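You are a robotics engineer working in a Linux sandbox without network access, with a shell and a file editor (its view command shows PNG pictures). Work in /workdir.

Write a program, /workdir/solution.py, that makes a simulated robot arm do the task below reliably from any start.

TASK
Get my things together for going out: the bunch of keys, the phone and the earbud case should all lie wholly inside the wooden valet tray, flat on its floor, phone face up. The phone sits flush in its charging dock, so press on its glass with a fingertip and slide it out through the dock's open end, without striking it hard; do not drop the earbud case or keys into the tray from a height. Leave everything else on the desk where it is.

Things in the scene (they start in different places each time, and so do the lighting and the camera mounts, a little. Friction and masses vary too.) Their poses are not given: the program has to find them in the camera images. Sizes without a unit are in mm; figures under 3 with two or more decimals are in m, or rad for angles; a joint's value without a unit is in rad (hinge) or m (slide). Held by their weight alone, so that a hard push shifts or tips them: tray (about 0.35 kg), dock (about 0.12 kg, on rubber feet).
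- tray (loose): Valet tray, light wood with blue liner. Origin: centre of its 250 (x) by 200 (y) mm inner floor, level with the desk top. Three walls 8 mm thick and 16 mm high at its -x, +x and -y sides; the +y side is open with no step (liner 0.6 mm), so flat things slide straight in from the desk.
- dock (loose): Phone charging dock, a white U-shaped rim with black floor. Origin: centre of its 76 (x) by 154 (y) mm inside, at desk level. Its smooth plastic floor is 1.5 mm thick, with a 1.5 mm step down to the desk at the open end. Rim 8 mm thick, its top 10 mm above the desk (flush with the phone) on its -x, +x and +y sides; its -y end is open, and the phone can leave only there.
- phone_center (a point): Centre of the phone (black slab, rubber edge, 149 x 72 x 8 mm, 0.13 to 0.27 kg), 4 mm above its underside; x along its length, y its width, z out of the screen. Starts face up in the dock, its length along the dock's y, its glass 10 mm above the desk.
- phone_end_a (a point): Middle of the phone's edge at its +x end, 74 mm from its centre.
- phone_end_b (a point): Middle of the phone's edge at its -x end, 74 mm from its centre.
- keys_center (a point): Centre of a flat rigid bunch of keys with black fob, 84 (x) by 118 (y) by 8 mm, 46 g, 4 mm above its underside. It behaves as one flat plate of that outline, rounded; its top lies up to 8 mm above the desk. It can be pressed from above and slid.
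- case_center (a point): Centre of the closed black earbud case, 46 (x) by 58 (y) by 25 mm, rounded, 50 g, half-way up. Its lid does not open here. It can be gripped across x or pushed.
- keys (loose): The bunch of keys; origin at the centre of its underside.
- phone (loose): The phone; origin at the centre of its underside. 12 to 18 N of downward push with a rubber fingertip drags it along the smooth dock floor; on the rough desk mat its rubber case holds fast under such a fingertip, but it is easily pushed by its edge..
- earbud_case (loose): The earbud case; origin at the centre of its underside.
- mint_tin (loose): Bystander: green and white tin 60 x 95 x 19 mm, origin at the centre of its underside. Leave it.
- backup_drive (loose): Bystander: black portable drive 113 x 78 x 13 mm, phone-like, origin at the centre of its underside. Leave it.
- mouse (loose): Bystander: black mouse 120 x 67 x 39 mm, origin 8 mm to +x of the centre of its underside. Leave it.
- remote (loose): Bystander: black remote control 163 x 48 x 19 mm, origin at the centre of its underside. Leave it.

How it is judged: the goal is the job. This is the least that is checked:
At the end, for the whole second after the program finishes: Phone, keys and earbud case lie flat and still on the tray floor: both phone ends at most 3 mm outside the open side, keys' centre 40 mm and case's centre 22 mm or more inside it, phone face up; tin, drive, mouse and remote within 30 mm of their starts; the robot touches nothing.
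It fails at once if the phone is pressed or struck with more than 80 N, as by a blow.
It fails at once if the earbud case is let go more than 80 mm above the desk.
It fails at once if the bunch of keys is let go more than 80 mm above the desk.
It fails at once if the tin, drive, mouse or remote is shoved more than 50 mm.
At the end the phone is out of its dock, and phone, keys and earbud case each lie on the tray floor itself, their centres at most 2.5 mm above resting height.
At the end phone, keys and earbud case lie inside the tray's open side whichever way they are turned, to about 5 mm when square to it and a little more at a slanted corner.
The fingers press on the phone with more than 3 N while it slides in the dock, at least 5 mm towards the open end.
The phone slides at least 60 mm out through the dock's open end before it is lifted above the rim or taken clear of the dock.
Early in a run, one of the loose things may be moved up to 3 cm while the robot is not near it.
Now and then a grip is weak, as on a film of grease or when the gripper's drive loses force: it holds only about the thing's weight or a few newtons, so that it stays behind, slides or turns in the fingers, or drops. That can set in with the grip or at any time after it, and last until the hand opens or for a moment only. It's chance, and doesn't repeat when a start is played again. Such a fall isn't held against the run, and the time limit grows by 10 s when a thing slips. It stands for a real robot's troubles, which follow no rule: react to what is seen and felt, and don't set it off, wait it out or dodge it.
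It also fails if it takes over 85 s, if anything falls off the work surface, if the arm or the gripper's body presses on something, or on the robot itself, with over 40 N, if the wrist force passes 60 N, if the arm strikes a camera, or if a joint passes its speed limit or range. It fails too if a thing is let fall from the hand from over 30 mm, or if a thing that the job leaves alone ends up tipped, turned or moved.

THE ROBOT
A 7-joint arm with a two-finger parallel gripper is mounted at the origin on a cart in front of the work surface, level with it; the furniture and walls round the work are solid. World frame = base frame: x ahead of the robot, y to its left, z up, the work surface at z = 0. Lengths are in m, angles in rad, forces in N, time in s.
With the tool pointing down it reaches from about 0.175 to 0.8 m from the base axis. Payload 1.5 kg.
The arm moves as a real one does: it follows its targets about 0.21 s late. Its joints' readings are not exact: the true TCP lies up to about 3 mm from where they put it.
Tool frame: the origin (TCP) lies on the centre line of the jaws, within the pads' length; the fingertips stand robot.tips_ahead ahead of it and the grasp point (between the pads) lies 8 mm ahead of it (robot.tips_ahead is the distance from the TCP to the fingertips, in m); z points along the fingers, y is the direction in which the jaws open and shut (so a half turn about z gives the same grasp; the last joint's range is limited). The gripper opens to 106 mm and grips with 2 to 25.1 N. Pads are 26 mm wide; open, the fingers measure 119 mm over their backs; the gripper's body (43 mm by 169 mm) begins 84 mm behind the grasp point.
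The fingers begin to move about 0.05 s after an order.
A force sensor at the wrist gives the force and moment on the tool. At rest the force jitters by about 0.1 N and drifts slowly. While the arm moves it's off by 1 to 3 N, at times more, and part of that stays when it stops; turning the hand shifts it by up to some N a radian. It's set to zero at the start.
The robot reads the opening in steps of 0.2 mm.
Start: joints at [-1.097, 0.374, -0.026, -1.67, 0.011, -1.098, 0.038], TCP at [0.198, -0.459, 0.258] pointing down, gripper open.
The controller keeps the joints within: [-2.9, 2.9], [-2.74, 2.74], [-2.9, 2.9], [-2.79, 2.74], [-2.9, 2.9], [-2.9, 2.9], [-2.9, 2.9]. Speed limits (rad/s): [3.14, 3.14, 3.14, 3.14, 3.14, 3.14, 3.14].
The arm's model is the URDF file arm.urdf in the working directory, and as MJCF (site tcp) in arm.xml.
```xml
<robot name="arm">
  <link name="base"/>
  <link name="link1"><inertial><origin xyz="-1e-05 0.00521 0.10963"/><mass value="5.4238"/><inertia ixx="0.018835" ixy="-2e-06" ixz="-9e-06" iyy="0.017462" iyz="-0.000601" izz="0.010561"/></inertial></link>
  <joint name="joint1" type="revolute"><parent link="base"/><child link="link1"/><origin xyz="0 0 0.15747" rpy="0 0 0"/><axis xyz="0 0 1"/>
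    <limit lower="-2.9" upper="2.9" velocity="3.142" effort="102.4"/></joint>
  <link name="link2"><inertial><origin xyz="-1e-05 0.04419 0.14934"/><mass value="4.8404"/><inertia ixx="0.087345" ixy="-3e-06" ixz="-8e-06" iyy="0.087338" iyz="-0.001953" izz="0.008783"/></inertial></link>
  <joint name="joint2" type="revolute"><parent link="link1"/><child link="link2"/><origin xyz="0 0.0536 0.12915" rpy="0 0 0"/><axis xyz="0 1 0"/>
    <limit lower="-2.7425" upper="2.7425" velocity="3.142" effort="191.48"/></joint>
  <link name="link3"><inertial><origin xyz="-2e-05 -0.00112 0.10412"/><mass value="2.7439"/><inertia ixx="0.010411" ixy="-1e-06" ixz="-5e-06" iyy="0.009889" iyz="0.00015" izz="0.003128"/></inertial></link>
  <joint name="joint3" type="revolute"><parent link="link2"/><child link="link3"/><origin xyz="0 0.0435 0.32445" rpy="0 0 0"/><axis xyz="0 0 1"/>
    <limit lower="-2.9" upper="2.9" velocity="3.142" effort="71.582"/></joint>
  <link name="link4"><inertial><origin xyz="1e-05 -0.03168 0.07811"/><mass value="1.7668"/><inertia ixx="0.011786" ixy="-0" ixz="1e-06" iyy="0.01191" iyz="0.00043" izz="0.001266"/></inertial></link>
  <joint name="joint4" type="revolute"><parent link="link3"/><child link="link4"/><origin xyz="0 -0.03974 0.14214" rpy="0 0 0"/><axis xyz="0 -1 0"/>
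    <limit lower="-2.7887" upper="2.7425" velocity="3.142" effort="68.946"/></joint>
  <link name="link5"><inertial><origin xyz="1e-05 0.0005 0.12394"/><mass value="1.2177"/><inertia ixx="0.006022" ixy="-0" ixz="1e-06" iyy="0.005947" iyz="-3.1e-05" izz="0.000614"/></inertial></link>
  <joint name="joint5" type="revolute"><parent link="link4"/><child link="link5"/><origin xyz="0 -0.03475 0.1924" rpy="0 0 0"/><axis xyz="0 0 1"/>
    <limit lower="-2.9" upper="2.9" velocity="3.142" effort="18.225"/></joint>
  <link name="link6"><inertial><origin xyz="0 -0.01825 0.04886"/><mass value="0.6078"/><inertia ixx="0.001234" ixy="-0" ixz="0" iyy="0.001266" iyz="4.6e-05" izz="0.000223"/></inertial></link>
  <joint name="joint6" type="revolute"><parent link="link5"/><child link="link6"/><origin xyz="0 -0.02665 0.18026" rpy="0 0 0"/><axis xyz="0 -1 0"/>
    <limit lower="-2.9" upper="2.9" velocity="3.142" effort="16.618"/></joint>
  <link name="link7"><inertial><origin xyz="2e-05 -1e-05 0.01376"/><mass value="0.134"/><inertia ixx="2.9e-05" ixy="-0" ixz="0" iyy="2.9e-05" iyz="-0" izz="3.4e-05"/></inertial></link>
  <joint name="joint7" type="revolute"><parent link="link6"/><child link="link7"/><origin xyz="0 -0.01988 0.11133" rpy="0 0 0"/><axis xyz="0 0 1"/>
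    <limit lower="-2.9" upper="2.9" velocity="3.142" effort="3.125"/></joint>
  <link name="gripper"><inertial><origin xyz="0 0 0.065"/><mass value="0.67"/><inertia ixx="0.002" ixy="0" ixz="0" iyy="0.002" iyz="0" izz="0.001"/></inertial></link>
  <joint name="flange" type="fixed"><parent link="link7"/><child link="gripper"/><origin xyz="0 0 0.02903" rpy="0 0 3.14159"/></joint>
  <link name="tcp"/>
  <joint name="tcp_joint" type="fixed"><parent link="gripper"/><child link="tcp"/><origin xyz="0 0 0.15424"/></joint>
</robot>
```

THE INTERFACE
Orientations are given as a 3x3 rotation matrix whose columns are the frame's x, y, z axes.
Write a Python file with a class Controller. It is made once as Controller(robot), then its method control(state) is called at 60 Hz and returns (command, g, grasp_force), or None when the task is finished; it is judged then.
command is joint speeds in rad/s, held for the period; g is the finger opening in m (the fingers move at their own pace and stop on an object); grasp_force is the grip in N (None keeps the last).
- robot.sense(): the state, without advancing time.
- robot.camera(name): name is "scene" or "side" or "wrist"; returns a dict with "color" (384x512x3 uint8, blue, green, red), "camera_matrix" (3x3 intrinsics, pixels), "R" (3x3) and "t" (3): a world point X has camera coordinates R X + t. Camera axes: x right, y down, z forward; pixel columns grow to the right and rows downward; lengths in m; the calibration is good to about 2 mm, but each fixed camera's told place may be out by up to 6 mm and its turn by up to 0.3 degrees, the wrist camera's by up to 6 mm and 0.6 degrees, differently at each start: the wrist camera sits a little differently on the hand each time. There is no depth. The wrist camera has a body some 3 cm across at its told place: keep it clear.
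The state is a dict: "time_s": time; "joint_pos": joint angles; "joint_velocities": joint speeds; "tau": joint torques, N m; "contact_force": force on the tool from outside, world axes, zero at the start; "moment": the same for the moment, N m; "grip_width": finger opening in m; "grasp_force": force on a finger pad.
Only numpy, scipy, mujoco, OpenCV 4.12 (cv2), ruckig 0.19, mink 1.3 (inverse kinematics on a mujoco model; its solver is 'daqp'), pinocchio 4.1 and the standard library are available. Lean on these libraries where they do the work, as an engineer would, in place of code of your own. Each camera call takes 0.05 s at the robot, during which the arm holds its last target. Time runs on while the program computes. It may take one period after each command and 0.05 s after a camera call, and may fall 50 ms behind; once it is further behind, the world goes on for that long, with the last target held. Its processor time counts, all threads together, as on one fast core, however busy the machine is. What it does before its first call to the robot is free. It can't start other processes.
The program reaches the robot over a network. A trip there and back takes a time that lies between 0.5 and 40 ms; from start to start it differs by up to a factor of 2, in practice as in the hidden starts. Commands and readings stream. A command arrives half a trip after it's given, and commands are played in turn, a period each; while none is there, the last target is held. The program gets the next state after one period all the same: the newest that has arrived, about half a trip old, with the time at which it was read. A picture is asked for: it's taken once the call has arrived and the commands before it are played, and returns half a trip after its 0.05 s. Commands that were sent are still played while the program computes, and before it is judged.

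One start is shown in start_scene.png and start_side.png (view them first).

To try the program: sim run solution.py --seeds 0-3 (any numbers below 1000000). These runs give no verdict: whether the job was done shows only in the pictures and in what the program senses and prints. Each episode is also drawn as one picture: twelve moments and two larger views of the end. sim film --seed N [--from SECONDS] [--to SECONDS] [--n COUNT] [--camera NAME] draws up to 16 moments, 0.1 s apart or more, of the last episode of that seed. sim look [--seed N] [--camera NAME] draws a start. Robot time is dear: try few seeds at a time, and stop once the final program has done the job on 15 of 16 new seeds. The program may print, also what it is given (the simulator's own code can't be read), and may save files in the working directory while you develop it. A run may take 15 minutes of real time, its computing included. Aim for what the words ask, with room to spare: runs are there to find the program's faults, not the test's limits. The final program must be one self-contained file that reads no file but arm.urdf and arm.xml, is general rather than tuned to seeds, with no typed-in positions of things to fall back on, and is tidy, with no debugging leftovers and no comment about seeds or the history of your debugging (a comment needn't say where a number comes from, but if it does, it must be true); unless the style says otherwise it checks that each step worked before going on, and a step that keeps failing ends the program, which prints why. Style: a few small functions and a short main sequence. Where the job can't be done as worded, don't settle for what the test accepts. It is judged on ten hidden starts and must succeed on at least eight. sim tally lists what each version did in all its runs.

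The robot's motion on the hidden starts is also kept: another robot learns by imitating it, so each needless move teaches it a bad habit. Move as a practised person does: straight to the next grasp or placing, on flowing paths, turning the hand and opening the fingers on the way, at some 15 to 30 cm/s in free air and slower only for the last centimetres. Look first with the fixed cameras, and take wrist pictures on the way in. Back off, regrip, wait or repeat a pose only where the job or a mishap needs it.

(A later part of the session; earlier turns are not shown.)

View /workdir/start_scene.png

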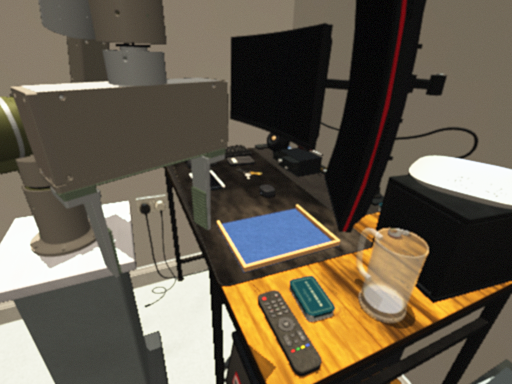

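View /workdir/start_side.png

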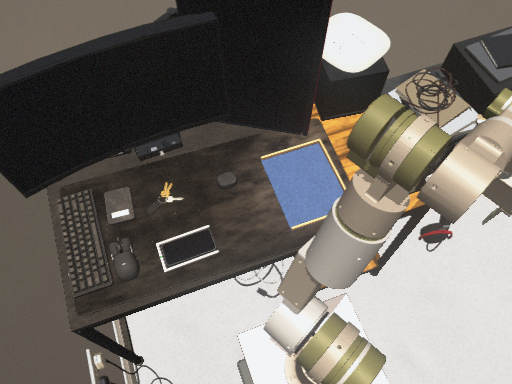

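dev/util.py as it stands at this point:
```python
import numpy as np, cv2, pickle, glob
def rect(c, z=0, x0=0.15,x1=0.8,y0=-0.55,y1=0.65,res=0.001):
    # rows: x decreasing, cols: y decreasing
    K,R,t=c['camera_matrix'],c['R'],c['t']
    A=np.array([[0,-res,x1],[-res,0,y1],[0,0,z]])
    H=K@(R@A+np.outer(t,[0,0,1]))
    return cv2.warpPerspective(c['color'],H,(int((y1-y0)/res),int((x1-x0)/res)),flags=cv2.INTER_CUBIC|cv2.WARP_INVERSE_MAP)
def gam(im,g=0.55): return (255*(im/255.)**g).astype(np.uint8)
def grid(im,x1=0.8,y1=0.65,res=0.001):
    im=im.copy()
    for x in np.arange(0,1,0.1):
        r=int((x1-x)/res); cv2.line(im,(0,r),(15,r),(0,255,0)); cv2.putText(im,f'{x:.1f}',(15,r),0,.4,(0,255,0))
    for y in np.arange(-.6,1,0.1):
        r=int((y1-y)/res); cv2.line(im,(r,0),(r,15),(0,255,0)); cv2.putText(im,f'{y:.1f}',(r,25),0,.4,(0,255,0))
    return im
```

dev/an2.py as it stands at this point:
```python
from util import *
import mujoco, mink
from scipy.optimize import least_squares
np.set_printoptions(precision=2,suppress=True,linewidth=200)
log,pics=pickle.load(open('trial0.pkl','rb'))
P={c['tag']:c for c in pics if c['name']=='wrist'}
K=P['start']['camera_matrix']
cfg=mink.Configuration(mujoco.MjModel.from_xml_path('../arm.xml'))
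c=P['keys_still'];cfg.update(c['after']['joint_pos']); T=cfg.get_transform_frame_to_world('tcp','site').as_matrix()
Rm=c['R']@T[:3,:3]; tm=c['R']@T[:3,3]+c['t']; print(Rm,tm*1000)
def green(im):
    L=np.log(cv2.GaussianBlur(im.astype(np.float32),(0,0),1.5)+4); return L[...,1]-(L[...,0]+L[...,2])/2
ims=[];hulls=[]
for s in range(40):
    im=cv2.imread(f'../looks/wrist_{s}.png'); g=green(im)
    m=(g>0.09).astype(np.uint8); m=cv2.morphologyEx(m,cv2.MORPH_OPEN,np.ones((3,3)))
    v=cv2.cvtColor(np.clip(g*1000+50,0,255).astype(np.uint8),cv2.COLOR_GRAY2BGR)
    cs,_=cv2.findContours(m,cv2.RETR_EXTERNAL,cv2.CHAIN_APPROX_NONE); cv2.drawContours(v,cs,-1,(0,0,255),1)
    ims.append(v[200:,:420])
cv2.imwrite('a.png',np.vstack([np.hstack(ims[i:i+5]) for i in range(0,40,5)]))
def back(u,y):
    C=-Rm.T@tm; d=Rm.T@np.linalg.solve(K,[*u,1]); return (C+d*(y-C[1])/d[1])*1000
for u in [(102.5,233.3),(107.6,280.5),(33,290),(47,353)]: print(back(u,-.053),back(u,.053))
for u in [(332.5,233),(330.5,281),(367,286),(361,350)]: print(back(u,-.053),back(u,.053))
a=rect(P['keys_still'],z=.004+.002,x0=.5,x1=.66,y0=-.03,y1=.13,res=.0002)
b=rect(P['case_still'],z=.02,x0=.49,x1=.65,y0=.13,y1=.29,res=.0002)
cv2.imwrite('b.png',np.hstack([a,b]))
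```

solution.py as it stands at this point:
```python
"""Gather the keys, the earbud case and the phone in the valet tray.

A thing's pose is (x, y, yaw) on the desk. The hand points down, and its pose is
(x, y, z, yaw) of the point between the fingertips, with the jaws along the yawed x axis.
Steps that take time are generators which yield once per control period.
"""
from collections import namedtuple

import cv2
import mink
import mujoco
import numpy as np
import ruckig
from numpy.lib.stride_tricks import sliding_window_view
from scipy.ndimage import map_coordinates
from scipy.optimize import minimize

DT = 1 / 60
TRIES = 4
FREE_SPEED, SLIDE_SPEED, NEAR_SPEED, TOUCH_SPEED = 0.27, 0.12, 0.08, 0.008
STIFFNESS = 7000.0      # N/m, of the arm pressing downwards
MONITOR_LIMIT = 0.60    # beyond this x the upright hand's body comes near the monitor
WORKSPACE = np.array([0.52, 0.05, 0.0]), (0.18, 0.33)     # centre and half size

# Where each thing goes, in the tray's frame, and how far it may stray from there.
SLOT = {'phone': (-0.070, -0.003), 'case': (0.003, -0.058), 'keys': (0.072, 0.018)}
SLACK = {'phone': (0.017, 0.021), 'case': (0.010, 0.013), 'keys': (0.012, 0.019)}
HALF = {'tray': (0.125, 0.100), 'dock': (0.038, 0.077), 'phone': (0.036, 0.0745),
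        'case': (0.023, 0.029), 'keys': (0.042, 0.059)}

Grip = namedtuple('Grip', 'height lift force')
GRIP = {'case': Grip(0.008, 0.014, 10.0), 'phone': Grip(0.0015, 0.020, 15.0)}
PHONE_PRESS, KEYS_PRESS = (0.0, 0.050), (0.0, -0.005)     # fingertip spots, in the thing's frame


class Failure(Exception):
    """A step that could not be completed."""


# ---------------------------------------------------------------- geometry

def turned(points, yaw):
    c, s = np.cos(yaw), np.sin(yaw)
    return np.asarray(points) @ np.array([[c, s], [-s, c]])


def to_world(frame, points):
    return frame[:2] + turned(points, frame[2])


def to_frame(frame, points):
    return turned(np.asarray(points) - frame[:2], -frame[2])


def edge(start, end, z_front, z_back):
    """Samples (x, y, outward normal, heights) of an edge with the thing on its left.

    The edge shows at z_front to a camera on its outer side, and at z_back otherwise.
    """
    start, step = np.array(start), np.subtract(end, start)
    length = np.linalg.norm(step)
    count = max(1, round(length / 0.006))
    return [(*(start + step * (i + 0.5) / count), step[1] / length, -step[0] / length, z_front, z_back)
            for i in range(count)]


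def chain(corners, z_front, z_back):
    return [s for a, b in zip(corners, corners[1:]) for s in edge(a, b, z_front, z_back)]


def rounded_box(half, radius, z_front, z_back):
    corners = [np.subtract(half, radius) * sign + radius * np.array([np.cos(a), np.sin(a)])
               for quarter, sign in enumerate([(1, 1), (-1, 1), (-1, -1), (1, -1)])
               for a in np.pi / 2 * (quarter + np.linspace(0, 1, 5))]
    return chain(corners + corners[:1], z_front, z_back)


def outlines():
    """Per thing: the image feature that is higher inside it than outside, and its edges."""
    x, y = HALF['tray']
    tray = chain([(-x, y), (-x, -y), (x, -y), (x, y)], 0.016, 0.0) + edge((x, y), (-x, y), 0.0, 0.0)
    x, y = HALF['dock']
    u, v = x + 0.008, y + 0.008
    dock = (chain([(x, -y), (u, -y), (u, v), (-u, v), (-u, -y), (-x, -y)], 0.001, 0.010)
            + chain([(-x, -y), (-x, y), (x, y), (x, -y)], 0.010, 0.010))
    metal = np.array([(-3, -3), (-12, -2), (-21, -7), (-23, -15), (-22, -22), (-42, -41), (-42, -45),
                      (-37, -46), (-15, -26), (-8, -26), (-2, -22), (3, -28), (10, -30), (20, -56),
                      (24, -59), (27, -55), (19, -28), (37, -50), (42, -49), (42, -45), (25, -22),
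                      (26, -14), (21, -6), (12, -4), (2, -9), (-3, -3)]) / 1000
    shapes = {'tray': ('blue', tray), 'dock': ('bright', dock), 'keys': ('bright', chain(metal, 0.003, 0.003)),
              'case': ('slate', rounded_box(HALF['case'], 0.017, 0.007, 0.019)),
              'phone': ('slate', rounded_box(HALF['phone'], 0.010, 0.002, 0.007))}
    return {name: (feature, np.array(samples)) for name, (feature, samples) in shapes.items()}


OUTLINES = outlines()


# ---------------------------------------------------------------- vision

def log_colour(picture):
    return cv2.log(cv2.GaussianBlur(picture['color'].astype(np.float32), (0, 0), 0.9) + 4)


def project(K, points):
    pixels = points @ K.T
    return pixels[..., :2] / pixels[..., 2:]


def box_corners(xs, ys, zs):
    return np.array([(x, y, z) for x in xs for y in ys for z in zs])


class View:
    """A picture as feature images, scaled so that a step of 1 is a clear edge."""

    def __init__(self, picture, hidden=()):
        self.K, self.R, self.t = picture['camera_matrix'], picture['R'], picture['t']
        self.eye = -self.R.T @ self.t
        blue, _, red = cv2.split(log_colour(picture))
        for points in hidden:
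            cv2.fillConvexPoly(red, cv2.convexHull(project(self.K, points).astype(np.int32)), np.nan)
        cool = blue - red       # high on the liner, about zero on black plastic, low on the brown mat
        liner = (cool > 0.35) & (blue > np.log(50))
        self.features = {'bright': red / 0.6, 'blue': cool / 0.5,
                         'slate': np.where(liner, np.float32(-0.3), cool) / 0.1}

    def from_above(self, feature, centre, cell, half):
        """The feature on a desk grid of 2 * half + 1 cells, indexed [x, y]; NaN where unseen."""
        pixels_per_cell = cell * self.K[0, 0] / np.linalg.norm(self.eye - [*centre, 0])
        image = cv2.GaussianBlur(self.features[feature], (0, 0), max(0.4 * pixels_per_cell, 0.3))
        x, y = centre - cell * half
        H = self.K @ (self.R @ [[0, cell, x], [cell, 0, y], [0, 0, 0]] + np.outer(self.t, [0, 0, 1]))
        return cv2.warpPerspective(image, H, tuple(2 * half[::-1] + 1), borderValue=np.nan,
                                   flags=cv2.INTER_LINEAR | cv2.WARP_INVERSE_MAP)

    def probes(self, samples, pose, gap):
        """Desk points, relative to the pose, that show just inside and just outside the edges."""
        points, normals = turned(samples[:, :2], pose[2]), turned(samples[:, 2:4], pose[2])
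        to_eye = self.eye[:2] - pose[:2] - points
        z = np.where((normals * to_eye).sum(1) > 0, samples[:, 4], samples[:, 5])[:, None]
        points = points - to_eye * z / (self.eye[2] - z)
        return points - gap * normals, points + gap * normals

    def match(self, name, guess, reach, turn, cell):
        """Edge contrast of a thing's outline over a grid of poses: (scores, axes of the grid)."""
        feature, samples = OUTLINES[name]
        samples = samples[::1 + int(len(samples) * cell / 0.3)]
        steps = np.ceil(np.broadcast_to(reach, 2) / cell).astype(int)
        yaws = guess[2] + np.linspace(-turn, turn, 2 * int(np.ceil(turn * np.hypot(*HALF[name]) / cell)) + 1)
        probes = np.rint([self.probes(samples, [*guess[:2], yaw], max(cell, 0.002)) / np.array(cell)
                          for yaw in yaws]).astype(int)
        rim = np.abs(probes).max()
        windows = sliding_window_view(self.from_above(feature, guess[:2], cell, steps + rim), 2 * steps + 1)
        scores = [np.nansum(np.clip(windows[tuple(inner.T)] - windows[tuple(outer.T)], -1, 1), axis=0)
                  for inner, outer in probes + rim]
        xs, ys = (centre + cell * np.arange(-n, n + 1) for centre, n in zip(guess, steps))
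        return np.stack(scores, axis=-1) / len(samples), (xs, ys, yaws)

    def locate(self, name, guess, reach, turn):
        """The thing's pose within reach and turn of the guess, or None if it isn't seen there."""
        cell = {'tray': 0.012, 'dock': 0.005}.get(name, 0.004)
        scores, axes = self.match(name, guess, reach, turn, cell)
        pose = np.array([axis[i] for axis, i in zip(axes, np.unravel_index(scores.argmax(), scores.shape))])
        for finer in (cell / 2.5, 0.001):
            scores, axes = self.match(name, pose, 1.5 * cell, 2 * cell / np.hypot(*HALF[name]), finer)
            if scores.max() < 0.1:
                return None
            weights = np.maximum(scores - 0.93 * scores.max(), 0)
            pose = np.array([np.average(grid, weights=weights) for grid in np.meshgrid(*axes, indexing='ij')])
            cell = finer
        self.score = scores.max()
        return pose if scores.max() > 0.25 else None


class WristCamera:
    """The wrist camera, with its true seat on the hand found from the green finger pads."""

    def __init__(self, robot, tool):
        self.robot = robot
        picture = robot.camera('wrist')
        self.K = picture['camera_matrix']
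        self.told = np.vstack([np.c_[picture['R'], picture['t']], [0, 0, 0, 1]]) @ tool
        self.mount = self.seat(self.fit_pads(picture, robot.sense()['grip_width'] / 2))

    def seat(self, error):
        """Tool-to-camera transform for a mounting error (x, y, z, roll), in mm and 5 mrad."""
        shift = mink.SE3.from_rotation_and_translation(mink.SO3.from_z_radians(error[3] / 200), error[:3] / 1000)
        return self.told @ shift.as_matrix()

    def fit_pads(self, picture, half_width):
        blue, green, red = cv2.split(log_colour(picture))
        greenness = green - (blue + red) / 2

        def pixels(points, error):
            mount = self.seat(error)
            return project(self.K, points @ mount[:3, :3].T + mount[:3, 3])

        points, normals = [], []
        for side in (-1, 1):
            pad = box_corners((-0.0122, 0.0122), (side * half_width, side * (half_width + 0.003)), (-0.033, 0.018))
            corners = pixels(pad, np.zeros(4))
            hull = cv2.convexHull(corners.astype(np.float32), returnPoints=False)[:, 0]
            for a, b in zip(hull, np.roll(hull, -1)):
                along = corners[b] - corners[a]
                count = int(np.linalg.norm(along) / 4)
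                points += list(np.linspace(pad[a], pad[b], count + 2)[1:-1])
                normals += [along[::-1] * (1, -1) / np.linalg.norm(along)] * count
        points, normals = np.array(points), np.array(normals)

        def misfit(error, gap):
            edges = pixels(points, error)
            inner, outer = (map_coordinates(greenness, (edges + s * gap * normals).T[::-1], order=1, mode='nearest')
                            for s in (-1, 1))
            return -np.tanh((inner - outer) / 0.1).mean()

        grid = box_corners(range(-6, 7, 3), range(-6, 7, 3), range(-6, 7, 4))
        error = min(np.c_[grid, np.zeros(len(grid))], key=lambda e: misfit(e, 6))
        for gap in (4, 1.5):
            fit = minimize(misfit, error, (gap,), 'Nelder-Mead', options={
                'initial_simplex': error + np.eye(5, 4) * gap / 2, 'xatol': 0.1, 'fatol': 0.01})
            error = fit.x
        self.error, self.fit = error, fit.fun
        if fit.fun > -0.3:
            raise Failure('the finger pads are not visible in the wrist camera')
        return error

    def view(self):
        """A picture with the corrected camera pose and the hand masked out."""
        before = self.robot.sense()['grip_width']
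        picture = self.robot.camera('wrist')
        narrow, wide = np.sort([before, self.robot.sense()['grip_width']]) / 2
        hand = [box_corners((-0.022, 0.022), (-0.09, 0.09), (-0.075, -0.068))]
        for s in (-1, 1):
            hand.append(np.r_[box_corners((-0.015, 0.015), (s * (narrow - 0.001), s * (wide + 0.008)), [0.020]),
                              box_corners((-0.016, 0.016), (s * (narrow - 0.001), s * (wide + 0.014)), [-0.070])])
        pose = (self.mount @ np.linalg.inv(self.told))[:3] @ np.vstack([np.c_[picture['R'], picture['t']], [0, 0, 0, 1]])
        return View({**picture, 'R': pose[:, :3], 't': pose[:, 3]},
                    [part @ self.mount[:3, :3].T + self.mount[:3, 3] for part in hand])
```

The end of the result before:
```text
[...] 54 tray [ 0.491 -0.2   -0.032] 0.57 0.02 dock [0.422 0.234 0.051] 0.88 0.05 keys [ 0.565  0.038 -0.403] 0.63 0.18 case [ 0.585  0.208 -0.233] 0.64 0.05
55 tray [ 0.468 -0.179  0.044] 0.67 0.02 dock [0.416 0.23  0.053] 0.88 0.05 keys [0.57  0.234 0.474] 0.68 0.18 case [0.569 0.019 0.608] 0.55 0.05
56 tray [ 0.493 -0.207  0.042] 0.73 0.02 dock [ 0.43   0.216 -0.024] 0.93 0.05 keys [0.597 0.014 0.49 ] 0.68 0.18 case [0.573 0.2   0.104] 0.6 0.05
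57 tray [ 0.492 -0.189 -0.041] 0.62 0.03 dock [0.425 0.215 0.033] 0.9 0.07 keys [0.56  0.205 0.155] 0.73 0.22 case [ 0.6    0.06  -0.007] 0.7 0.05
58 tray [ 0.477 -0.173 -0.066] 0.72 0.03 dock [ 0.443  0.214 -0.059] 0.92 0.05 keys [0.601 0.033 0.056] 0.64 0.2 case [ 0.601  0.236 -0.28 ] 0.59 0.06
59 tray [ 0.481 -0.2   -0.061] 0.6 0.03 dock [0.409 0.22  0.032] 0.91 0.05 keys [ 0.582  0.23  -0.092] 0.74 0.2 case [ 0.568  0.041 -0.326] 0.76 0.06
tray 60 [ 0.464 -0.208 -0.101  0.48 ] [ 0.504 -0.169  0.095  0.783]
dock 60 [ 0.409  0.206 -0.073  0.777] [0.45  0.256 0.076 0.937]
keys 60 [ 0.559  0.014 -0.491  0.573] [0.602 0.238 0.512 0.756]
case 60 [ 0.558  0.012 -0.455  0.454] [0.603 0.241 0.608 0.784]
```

```bash
cd /workdir; python - <<'E'
s=open('solution.py').read()
s=s.replace("""FREE_SPEED, SLIDE_SPEED, NEAR_SPEED, TOUCH_SPEED = 0.27, 0.12, 0.08, 0.008
STIFFNESS = 7000.0      # N/m, of the arm pressing downwards
MONITOR_LIMIT = 0.60    # beyond this x the upright hand's body comes near the monitor
WORKSPACE = np.array([0.52, 0.05, 0.0]), (0.18, 0.33)     # centre and half size
""","""FREE_SPEED, SLIDE_SPEED, NEAR_SPEED = 0.26, 0.12, 0.08
LOOK_HEIGHT, HOVER_HEIGHT = 0.09, 0.042
FORCE_LIMIT = 30.0
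MAX_X = 0.612       # any further, and the hand's body would come too close to the monitor
WORKSPACE = np.array([0.52, 0.03, 0.0]), (0.16, 0.30)     # centre and half size of the area searched
""")
s=s.replace("""PHONE_PRESS, KEYS_PRESS = (0.0, 0.050), (0.0, -0.005)     # fingertip spots, in the thing's frame
""","""PRESS_SPOT = {'dock': (0.0, 0.050), 'keys': (0.0, -0.005)}      # in the thing's frame
""")
s+='''

# ---------------------------------------------------------------- motion

class Leg:
    """A straight, jerk-limited displacement of the hand."""

    def __init__(self, shift, speed):
        self.shift, self.time = shift, 0.0
        self.length = max(np.linalg.norm(shift[:3]), 0.15 * abs(shift[3]), 1e-6)
        request = ruckig.InputParameter(1)
        request.target_position, request.max_velocity = [self.length], [speed]
        request.max_acceleration, request.max_jerk = [0.8], [6.0]
        self.profile = ruckig.Trajectory(1)
        ruckig.Ruckig(1).calculate(request, self.profile)

    def time_left(self):
        return self.profile.duration - self.time

    def shift_left(self):
        return self.shift * (1 - self.profile.at_time(self.time)[0][0] / self.length)


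class Arm:
    """Moves the hand along legs that add up where they overlap in time, which rounds the corners."""

    def __init__(self, tips_ahead):
        model = mujoco.MjModel.from_xml_path('arm.xml')
        self.target, self.sensed = mink.Configuration(model), mink.Configuration(model)
        self.hand = mink.FrameTask('tcp', 'site', position_cost=1.0, orientation_cost=0.5)
        self.elbow = mink.PostureTask(model, cost=[0, 0, 0.02, 0, 0, 0, 0])
        self.tips_ahead = tips_ahead
        self.legs, self.pace, self.grip_force = [], 1.0, 10.0

    def read(self, state):
        self.sensed.update(state['joint_pos'])
        self.tool = self.sensed.get_transform_frame_to_world('tcp', 'site').as_matrix()
        self.tip = self.tool[:3, 3] + self.tips_ahead * self.tool[:3, 2]
        self.width, self.pad_force = state['grip_width'], state['grasp_force']
        self.force = state['contact_force']

    def start(self, state):
        self.read(state)
        self.target.update(state['joint_pos'])
        self.elbow.set_target(state['joint_pos'])
        self.goal = np.array([*self.tip, np.arctan2(self.tool[0, 0], -self.tool[1, 0])])
        self.opening = self.width

    def setpoint(self):
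        return self.goal - sum(leg.shift_left() for leg in self.legs)

    def command(self):
        for leg in self.legs:
            leg.time += DT * self.pace
        self.legs = [leg for leg in self.legs if leg.time_left() > 0]
        x, y, z, yaw = self.setpoint()
        down = mink.SO3.from_z_radians(yaw - np.pi / 2) @ mink.SO3.from_x_radians(np.pi)
        self.hand.set_target(mink.SE3.from_rotation_and_translation(down, np.array([x, y, z + self.tips_ahead])))
        speeds = mink.solve_ik(self.target, [self.hand, self.elbow], DT, 'daqp', damping=1e-6).clip(-2.5, 2.5)
        self.target.integrate_inplace(speeds, DT)
        return speeds, self.opening, self.grip_force

    def head_for(self, speed, pose=None, z=None):
        """Add a leg to a new (x, y, yaw), a new height, or both."""
        x, y, yaw = self.goal[[0, 1, 3]] if pose is None else pose
        goal = np.array([min(x, MAX_X), y, self.goal[2] if z is None else z, yaw])
        self.legs.append(Leg(goal - self.goal, speed))
        self.goal = goal

    def move(self, speed, pose=None, z=None, overlap=0.0):
        """Add a leg, and go on until `overlap` seconds of motion are left."""
        self.head_for(speed, pose, z)
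        while any(leg.time_left() > overlap for leg in self.legs):
            yield

    def halt(self):
        for self.pace in np.linspace(1, 0, 12):
            yield
        self.goal, self.legs, self.pace = self.setpoint(), [], 1.0

    def guarded(self, motion, sound=lambda: True):
        """Run a motion; stop and return False if it stops being sound or the hand meets a hard force."""
        for _ in motion:
            if not sound() or np.linalg.norm(self.force) > FORCE_LIMIT:
                yield from self.halt()
                return False
            yield
        return True

    def arrive(self, tolerance):
        """Let the lagging arm catch up with its goal."""
        yield from wait_for(lambda: abs(self.tip[2] - self.goal[2]) < tolerance
                            and np.linalg.norm(self.tip - self.goal[:3]) < 3 * tolerance, 0.45)

    def touch(self, speed):
        """Creep down until the fingertips touch; the arm's lag then builds up the pressure."""
        for _ in range(int(0.013 / speed / DT)):
            if self.pad_force > 0.4 or self.force[2] > 8:
                return True
            self.goal[2] -= speed * DT
            yield
        return False

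    def pressing(self, motion, force):
        """Run a motion while holding a downward force, which the two pads share."""
        for _ in motion:
            self.goal[2] += 2.5e-4 * (2 * self.pad_force - force) * DT
            yield


def wait_for(condition, timeout):
    for _ in range(int(timeout / DT)):
        if condition():
            return True
        yield
    return False


# ---------------------------------------------------------------- the job

class Controller:
    def __init__(self, robot):
        self.robot, self.arm = robot, Arm(robot.tips_ahead)
        self.pose = {}
        self.desk = 0.0     # the desk's height by the arm's readings; corrected at each touch
        self.steps = self.job()

    def control(self, state):
        self.arm.read(state)
        try:
            next(self.steps)
        except StopIteration:
            return None
        except Failure as failure:
            print(f'Stopped: {failure}.')
            return None
        return self.arm.command()

    def job(self):
        self.survey()
        near, far = sorted(('keys', 'case'), key=lambda name: to_frame(self.pose['tray'], self.pose[name][:2])[1])
        yield from self.approach(near, also='tray')
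        yield from self.stow(near, then=far)
        yield from self.approach(far)
        yield from self.stow(far, then='dock')
        yield from self.approach('dock')
        yield from self.undock()
        yield from self.stow('phone')
        print('The keys, the earbud case and the phone are in the tray.')

    # Finding things

    def survey(self):
        """Find everything with the fixed cameras, and calibrate the wrist camera."""
        side = View(self.robot.camera('side'))
        for name, turn in (('tray', 0.4), ('dock', 0.3), ('keys', 0.7), ('case', 0.8)):
            self.pose[name] = side.locate(name, *WORKSPACE, turn)
            if self.pose[name] is None:
                raise Failure(f'the side camera does not show the {name}')
        self.tray_in_scene = View(self.robot.camera('scene')).locate('tray', self.pose['tray'], 0.05, 0.2)
        self.arm.start(self.robot.sense())
        self.wrist = WristCamera(self.robot, self.arm.tool)

    def follow_tray(self):
        """Allow for the tray having been moved since the scene camera last saw it."""
        before, tray = self.tray_in_scene, self.pose['tray']
        now = View(self.robot.camera('scene')).locate('tray', tray, 0.05, 0.2)
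        if before is None or now is None or np.linalg.norm((now - before) * (1, 1, 0.15)) < 0.005:
            return
        # The wrist camera may have seen the move already.
        self.pose['tray'] = min(tray, tray + now - before, key=lambda pose: np.linalg.norm((pose - now) * (1, 1, 0.15)))
        self.tray_in_scene = now

    def update(self, view, name, reach, turn):
        """Correct a thing's pose from a view; False if the view doesn't show it."""
        pose = view.locate(name, self.pose[name], reach, turn)
        if pose is None:
            return False
        if name in GRIP:    # a half turn gives the same grasp: take the one the last joint can reach
            pose[2] = (pose[2] + 0.8) % np.pi - 0.8
        self.pose[name] = pose
        return True

    def spot(self, name, offset=(0.0, 0.0)):
        """The (x, y, yaw) at which the hand works on a thing, or at an offset from there."""
        pose = self.pose[name]
        return np.array([*to_world(pose, np.add(PRESS_SPOT.get(name, (0, 0)), offset)), pose[2]])

    def distance_to(self, name):
        return np.linalg.norm(self.arm.tip[:2] - self.spot(name)[:2])

    def set_off(self, name):
        """Start towards the place from which a thing is approached, shaping the hand on the way."""
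        self.arm.opening = 0.0 if name == 'dock' else max(self.arm.opening, 0.075)
        return self.arm.move(FREE_SPEED, self.spot(name, (0, -0.06)), LOOK_HEIGHT, overlap=0.42)

    def approach(self, name, also=None):
        """Fly in to a thing, and refine its pose with a wrist picture on the way."""
        yield from self.set_off(name)
        self.arm.head_for(FREE_SPEED, self.spot(name), HOVER_HEIGHT)
        yield from wait_for(lambda: self.distance_to(name) < 0.075, 1.0)
        view = self.wrist.view()
        if also:
            self.update(view, also, 0.045, 0.2)
        if not self.update(view, name, 0.045, 0.5):
            yield from self.search(name)

    def search(self, name):
        """Look from higher up for a thing that is not where it should be."""
        arm = self.arm
        yield from arm.halt()
        arm.opening = max(arm.width + 0.010, arm.opening)
        yield from arm.move(FREE_SPEED, z=LOOK_HEIGHT + 0.02, overlap=0.35)
        arm.opening = 0.1
        yield from arm.move(FREE_SPEED, self.spot(name))
        yield from arm.arrive(0.01)
        if not self.update(self.wrist.view(), name, 0.10, np.pi / 2):
            raise Failure(f'the {name} cannot be found')

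    # Moving things

    def come_down(self, spot, z, opening):
        """Settle over a spot and lower the fingertips to z above the desk."""
        self.arm.opening = opening
        yield from self.arm.move(FREE_SPEED, spot, HOVER_HEIGHT, overlap=0.27)
        return (yield from self.arm.guarded(self.arm.move(NEAR_SPEED, z=self.desk + z)))

    def press(self, spot, top, opening, creep):
        """Put the fingertips on a surface that lies `top` above the desk."""
        if not ((yield from self.come_down(spot, top + 0.004, opening)) and (yield from self.arm.touch(creep))):
            return False
        if abs(self.arm.tip[2] - top) > 0.005:
            return False
        self.desk = self.arm.tip[2] - top
        return True

    def into_tray(self, name, speed, overlap):
        """Bring the thing in the hand to its slot, squarely through the tray's open side."""
        tray, dock = self.pose['tray'], self.pose['dock']
        here, slot = self.pose[name][:2], np.array(SLOT[name])
        depth = to_frame(tray, here)[1]
        route = [to_world(tray, slot)]
        if depth > HALF['tray'][1]:
            route.insert(0, to_world(tray, (slot[0], min(depth, HALF['tray'][1] + HALF[name][1] + 0.012))))
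        (x0, y0), (x1, y1) = to_frame(dock, [here, route[0]])
        corner = np.array([1, -1]) * (np.add(HALF['dock'], HALF[name]) + (0.018, 0))
        if name != 'phone' and y0 > corner[1] and np.interp(corner[1], [y1, y0], [x1, x0]) < corner[0]:
            route.insert(0, to_world(dock, corner))
        hand = turned(to_frame(self.pose[name], self.arm.goal[:2]) if name == 'keys' else (0, 0), tray[2])
        for point in route:
            yield from self.arm.move(speed, (*(point + hand), tray[2]), overlap=overlap)

    def slide_keys(self):
        arm = self.arm
        if not (yield from self.press(self.spot('keys'), 0.008, opening=0.020, creep=0.006)):
            return False
        self.follow_tray()

        def slide():
            yield from self.into_tray('keys', SLIDE_SPEED, overlap=0.28)
            yield from arm.move(SLIDE_SPEED)
            yield from wait_for(lambda: np.linalg.norm(arm.tip[:2] - arm.goal[:2]) < 0.008, 0.3)

        return (yield from arm.guarded(arm.pressing(slide(), 7.0), lambda: arm.tip[2] > self.desk + 0.005))

    def undock(self):
        """Drag the phone out through the dock's open end with a fingertip on its glass."""
        arm, dock = self.arm, self.pose['dock']
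        clear = -HALF['dock'][1] - HALF['phone'][1]     # where its centre is once it is just out
        self.pose['phone'] = dock.copy()
        for force in np.linspace(15.0, 18.0, TRIES):
            if (yield from self.press(self.spot('phone', PRESS_SPOT['dock']), 0.010, opening=0.0, creep=0.008)):
                self.pose['phone'] = np.array([*to_world(dock, (0, clear - 0.010)), dock[2]])
                drag = arm.move(NEAR_SPEED, self.spot('phone', PRESS_SPOT['dock']))
                yield from arm.guarded(arm.pressing(drag, force))
            arm.head_for(FREE_SPEED, z=HOVER_HEIGHT)
            yield from wait_for(lambda: arm.tip[2] > self.desk + 0.011, 0.5)
            arm.opening = 2 * HALF['phone'][0] + 0.020
            arm.head_for(FREE_SPEED, self.spot('phone'))
            yield from wait_for(lambda: self.distance_to('phone') < 0.03 and arm.width > 0.08, 1.0)
            if not self.update(self.wrist.view(), 'phone', 0.04, 0.2):
                self.pose['phone'][:2] = to_world(dock, (0, clear / 2))
                yield from self.search('phone')
            if to_frame(dock, self.pose['phone'][:2])[1] < clear + 0.020:
                return
        raise Failure('the phone does not slide out of its dock')

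    def carry(self, name):
        arm, grip, size = self.arm, GRIP[name], 2 * HALF[name][0]
        beyond_reach = max(self.pose[name][0] - MAX_X, 0)
        if not (yield from self.come_down(self.spot(name), grip.height, size + 0.020 + 2 * beyond_reach)):
            return False
        yield from arm.arrive(0.002)
        arm.opening, arm.grip_force = 0.0, grip.force
        yield
        self.follow_tray()
        gripped = yield from wait_for(lambda: arm.pad_force > 0.6 * grip.force, 0.5)

        def holding():
            return -0.006 < arm.width - size < 0.014

        def transfer():
            yield from arm.move(FREE_SPEED, z=self.desk + grip.height + grip.lift, overlap=0.18)
            yield from self.into_tray(name, FREE_SPEED, overlap=0.38)
            yield from arm.move(FREE_SPEED, overlap=0.3)
            yield from arm.move(NEAR_SPEED, z=self.desk + grip.height + 0.001)
            yield from arm.arrive(0.0015)

        carried = gripped and (yield from arm.guarded(self.tracking(name, transfer()), holding))
        arm.opening = max(arm.width, size) + 0.010
        yield from wait_for(lambda: arm.width > size + 0.003, 0.2)
        return carried

    def tracking(self, name, motion):
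        """Run a motion, noting where the thing in the hand is in case it gets lost."""
        for _ in motion:
            self.last_held = np.array([*self.arm.tip[:2], self.arm.setpoint()[3]])
            yield

    def in_slot(self, name):
        corners = to_world(self.pose[name], OUTLINES[name][1][:, :2])
        stray = np.abs(to_frame(self.pose['tray'], corners) - SLOT[name]) - HALF[name]
        return np.all(stray < SLACK[name])

    def leave(self, name, then):
        """Rise and set off for the next thing, checking on the way that this one lies in its slot."""
        tray = self.pose['tray']
        self.pose[name] = np.array([*to_world(tray, SLOT[name]), tray[2]])
        yield from self.arm.move(FREE_SPEED, z=0.07, overlap=0.3)
        if then:
            self.arm.head_for(FREE_SPEED, self.spot(then, (0, -0.06)), LOOK_HEIGHT)
        yield from wait_for(lambda: self.arm.tip[2] > (0.04 if then else 0.065), 0.8)
        return self.update(self.wrist.view(), name, 0.03, 0.5) and self.in_slot(name)

    def stow(self, name, then=None):
        """Put a thing in its slot, finding it anew and trying again after a mishap."""
        for _ in range(TRIES):
            self.last_held = self.pose[name]
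            if (yield from self.slide_keys() if name == 'keys' else self.carry(name)):
                if (yield from self.leave(name, then)):
                    return
            else:
                self.pose[name] = self.last_held
            print(f'The {name} did not get to its place in the tray; looking again.')
            yield from self.search(name)
            if self.in_slot(name):
                return
        raise Failure(f'the {name} could not be put in the tray')
'''
open('solution.py','w').write(s)
E
cat > dev/wrap.py <<'E'

# ---- development recorder
import pickle as _pk, time as _time, os as _os
_C=Controller; _loc=View.locate; _vi=View.__init__; _REC=dict(log=[],views=[],ev=[])
def _init(self,picture,hidden=()):
    _vi(self,picture,hidden); self.rec=dict(pic=picture,hidden=hidden,fits=[],t=_REC['log'][-1]['time_s'] if _REC['log'] else 0); _REC['views'].append(self.rec)
View.__init__=_init
def _locate(self,name,guess,reach,turn):
    self.score=0; t=_time.process_time(); p=_loc(self,name,guess,reach,turn); dt=_time.process_time()-t
    self.rec['fits'].append((name,np.array(guess),reach,turn,None if p is None else p.copy()))
    print(f"{self.rec['t']:5.2f} f={self.K[0,0]:.0f} {name:5s}",None if p is None else (np.round(p,3).tolist(),'d',np.round((p-guess)*[1000,1000,57.3],1).tolist()),round(float(getattr(self,'score',0)),2),f'{dt*1000:.0f}ms')
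    return p
View.locate=_locate
def _where(g):
    n=[]
    while g is not None and hasattr(g,'gi_code'): n.append(g.gi_code.co_name); g=g.gi_yieldfrom
    return '/'.join(n[1:])
class Controller(_C):
    def control(self,state):
        r=_C.control(self,state); a=self.arm
        if r is None:
            tag='%d'%(abs(self.pose['dock'][0])*1e4) if self.pose.get('dock') is not None else 'x'
            print('rec',tag,'desk',round(self.desk,4),'mount',np.round(getattr(self.wrist,'error',0),1),getattr(self.wrist,'fit',0))
            for n in ('keys','case','phone'):
                if n in self.pose: print(' ',n,'off slot',np.round((to_frame(self.pose['tray'],self.pose[n][:2])-SLOT[n])*1000,1),round((self.pose[n][2]-self.pose['tray'][2])*57.3,1))
            _pk.dump(_REC,open(f'/workdir/dev/rec/{tag}.pkl','wb'))
        else: _REC['log'].append(dict(state,tip=a.tip,sp=a.setpoint(),v=r[0],g=r[1],where=_where(self.steps)))
        return r
E
mkdir -p dev/rec; cat > dev/go.sh <<'E'
cd /workdir; cat solution.py dev/wrap.py > dev/dbg.py; sim run dev/dbg.py --seeds $1
E
cd dev; cat > t_pad.py <<'E'
import sys,time; sys.path.insert(0,'..')
from util import *
import os; os.chdir('..')
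import solution as S
np.set_printoptions(precision=2,suppress=True,linewidth=200)
log,pics=pickle.load(open('dev/trial0.pkl','rb')); c=pics[0]
a=S.Arm(.019); a.start(c['after'])
print(a.goal,a.command())
class R:
    def camera(s,n): return {**c,'color':s.im}
    def sense(s): return c['after']
r=R()
for s in range(40):
    r.im=cv2.imread(f'looks/wrist_{s}.png'); t=time.process_time(); w=S.WristCamera(r,a.tool); print(s,w.error,round(w.fit,2),round(time.process_time()-t,3))
E
python t_pad.py
```

```text
[ 0.2  -0.46  0.24  0.41] (array([ 0.09, -0.26, -0.  , -0.41, -0.14,  0.58,  0.15]), 0.10596299999999999, 10.0)
0 [-2.83  1.61 -1.25 -2.11] -0.69 0.058
1 [-1.89 -4.26 -0.41 -1.5 ] -0.67 0.047
2 [-3.82  0.66  1.53  0.47] -0.72 0.051
3 [ 0.77  0.02 -1.9  -1.22] -0.69 0.05
4 [ 1.67 -0.16  5.05 -2.18] -0.65 0.054
5 [ 4.8   1.16  2.86 -1.09] -0.67 0.052
6 [ 0.14  1.53 -4.09 -2.02] -0.76 0.052
7 [ 0.13 -1.87 -0.63 -1.72] -0.71 0.045
8 [-1.02 -2.14 -0.57  1.32] -0.72 0.047
9 [ 0.29  2.21 -1.06 -0.69] -0.62 0.047
10 [-2.97 -4.06  3.46 -2.29] -0.75 0.059
11 [-4.29  1.48  2.9   0.32] -0.72 0.051
12 [ 2.39 -0.66 -3.42 -0.73] -0.68 0.05
13 [ 0.16  2.78 -1.89 -0.28] -0.65 0.051
14 [-2.17  1.11 -0.55 -1.38] -0.62 0.06
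15 [ 1.32 -5.64 -3.59 -0.54] -0.62 0.046
16 [-2.78 -1.2  -2.38 -0.08] -0.6 0.058
17 [ 3.91 -1.2  -3.23  0.29] -0.63 0.044
18 [-3.01  0.72 -3.37  0.11] -0.72 0.042
19 [-0.84 -3.26  0.51  0.48] -0.71 0.041
20 [ 0.69  0.06 -1.82 -2.1 ] -0.66 0.065
21 [ 2.25 -0.01 -0.99 -0.51] -0.68 0.05
22 [-1.82  0.54  2.53 -1.59] -0.77 0.045
23 [-0.99  0.38 -4.01  0.08] -0.71 0.048
24 [ 5.13 -4.89  2.24 -1.88] -0.73 0.049
25 [-2.19 -4.03 -0.16 -1.83] -0.72 0.052
26 [-3.99 -1.38 -1.08  0.07] -0.71 0.057
27 [ 0.71  3.31  2.74 -1.02] -0.67 0.056
28 [ 3.13 -2.8   2.96 -0.31] -0.71 0.053
29 [-2.97  0.32 -2.22 -2.87] -0.7 0.044
30 [-2.77 -0.16  2.63 -2.05] -0.71 0.074
31 [3.65 4.2  0.09 1.24] -0.63 0.055
32 [ 1.16 -0.94 -2.4   0.19] -0.73 0.052
33 [ 6.07 -0.04  1.    0.11] -0.72 0.041
34 [-3.34 -2.54  0.28 -0.26] -0.72 0.044
35 [-3.09  0.97  4.48 -1.97] -0.66 0.061
36 [ 1.03  2.    3.28 -1.34] -0.68 0.049
37 [-1.24 -1.69  4.36 -0.71] -0.75 0.054
38 [-2.24  0.85 -1.24 -0.48] -0.64 0.041
39 [ 2.58  2.29  0.3  -2.02] -0.71 0.056
```

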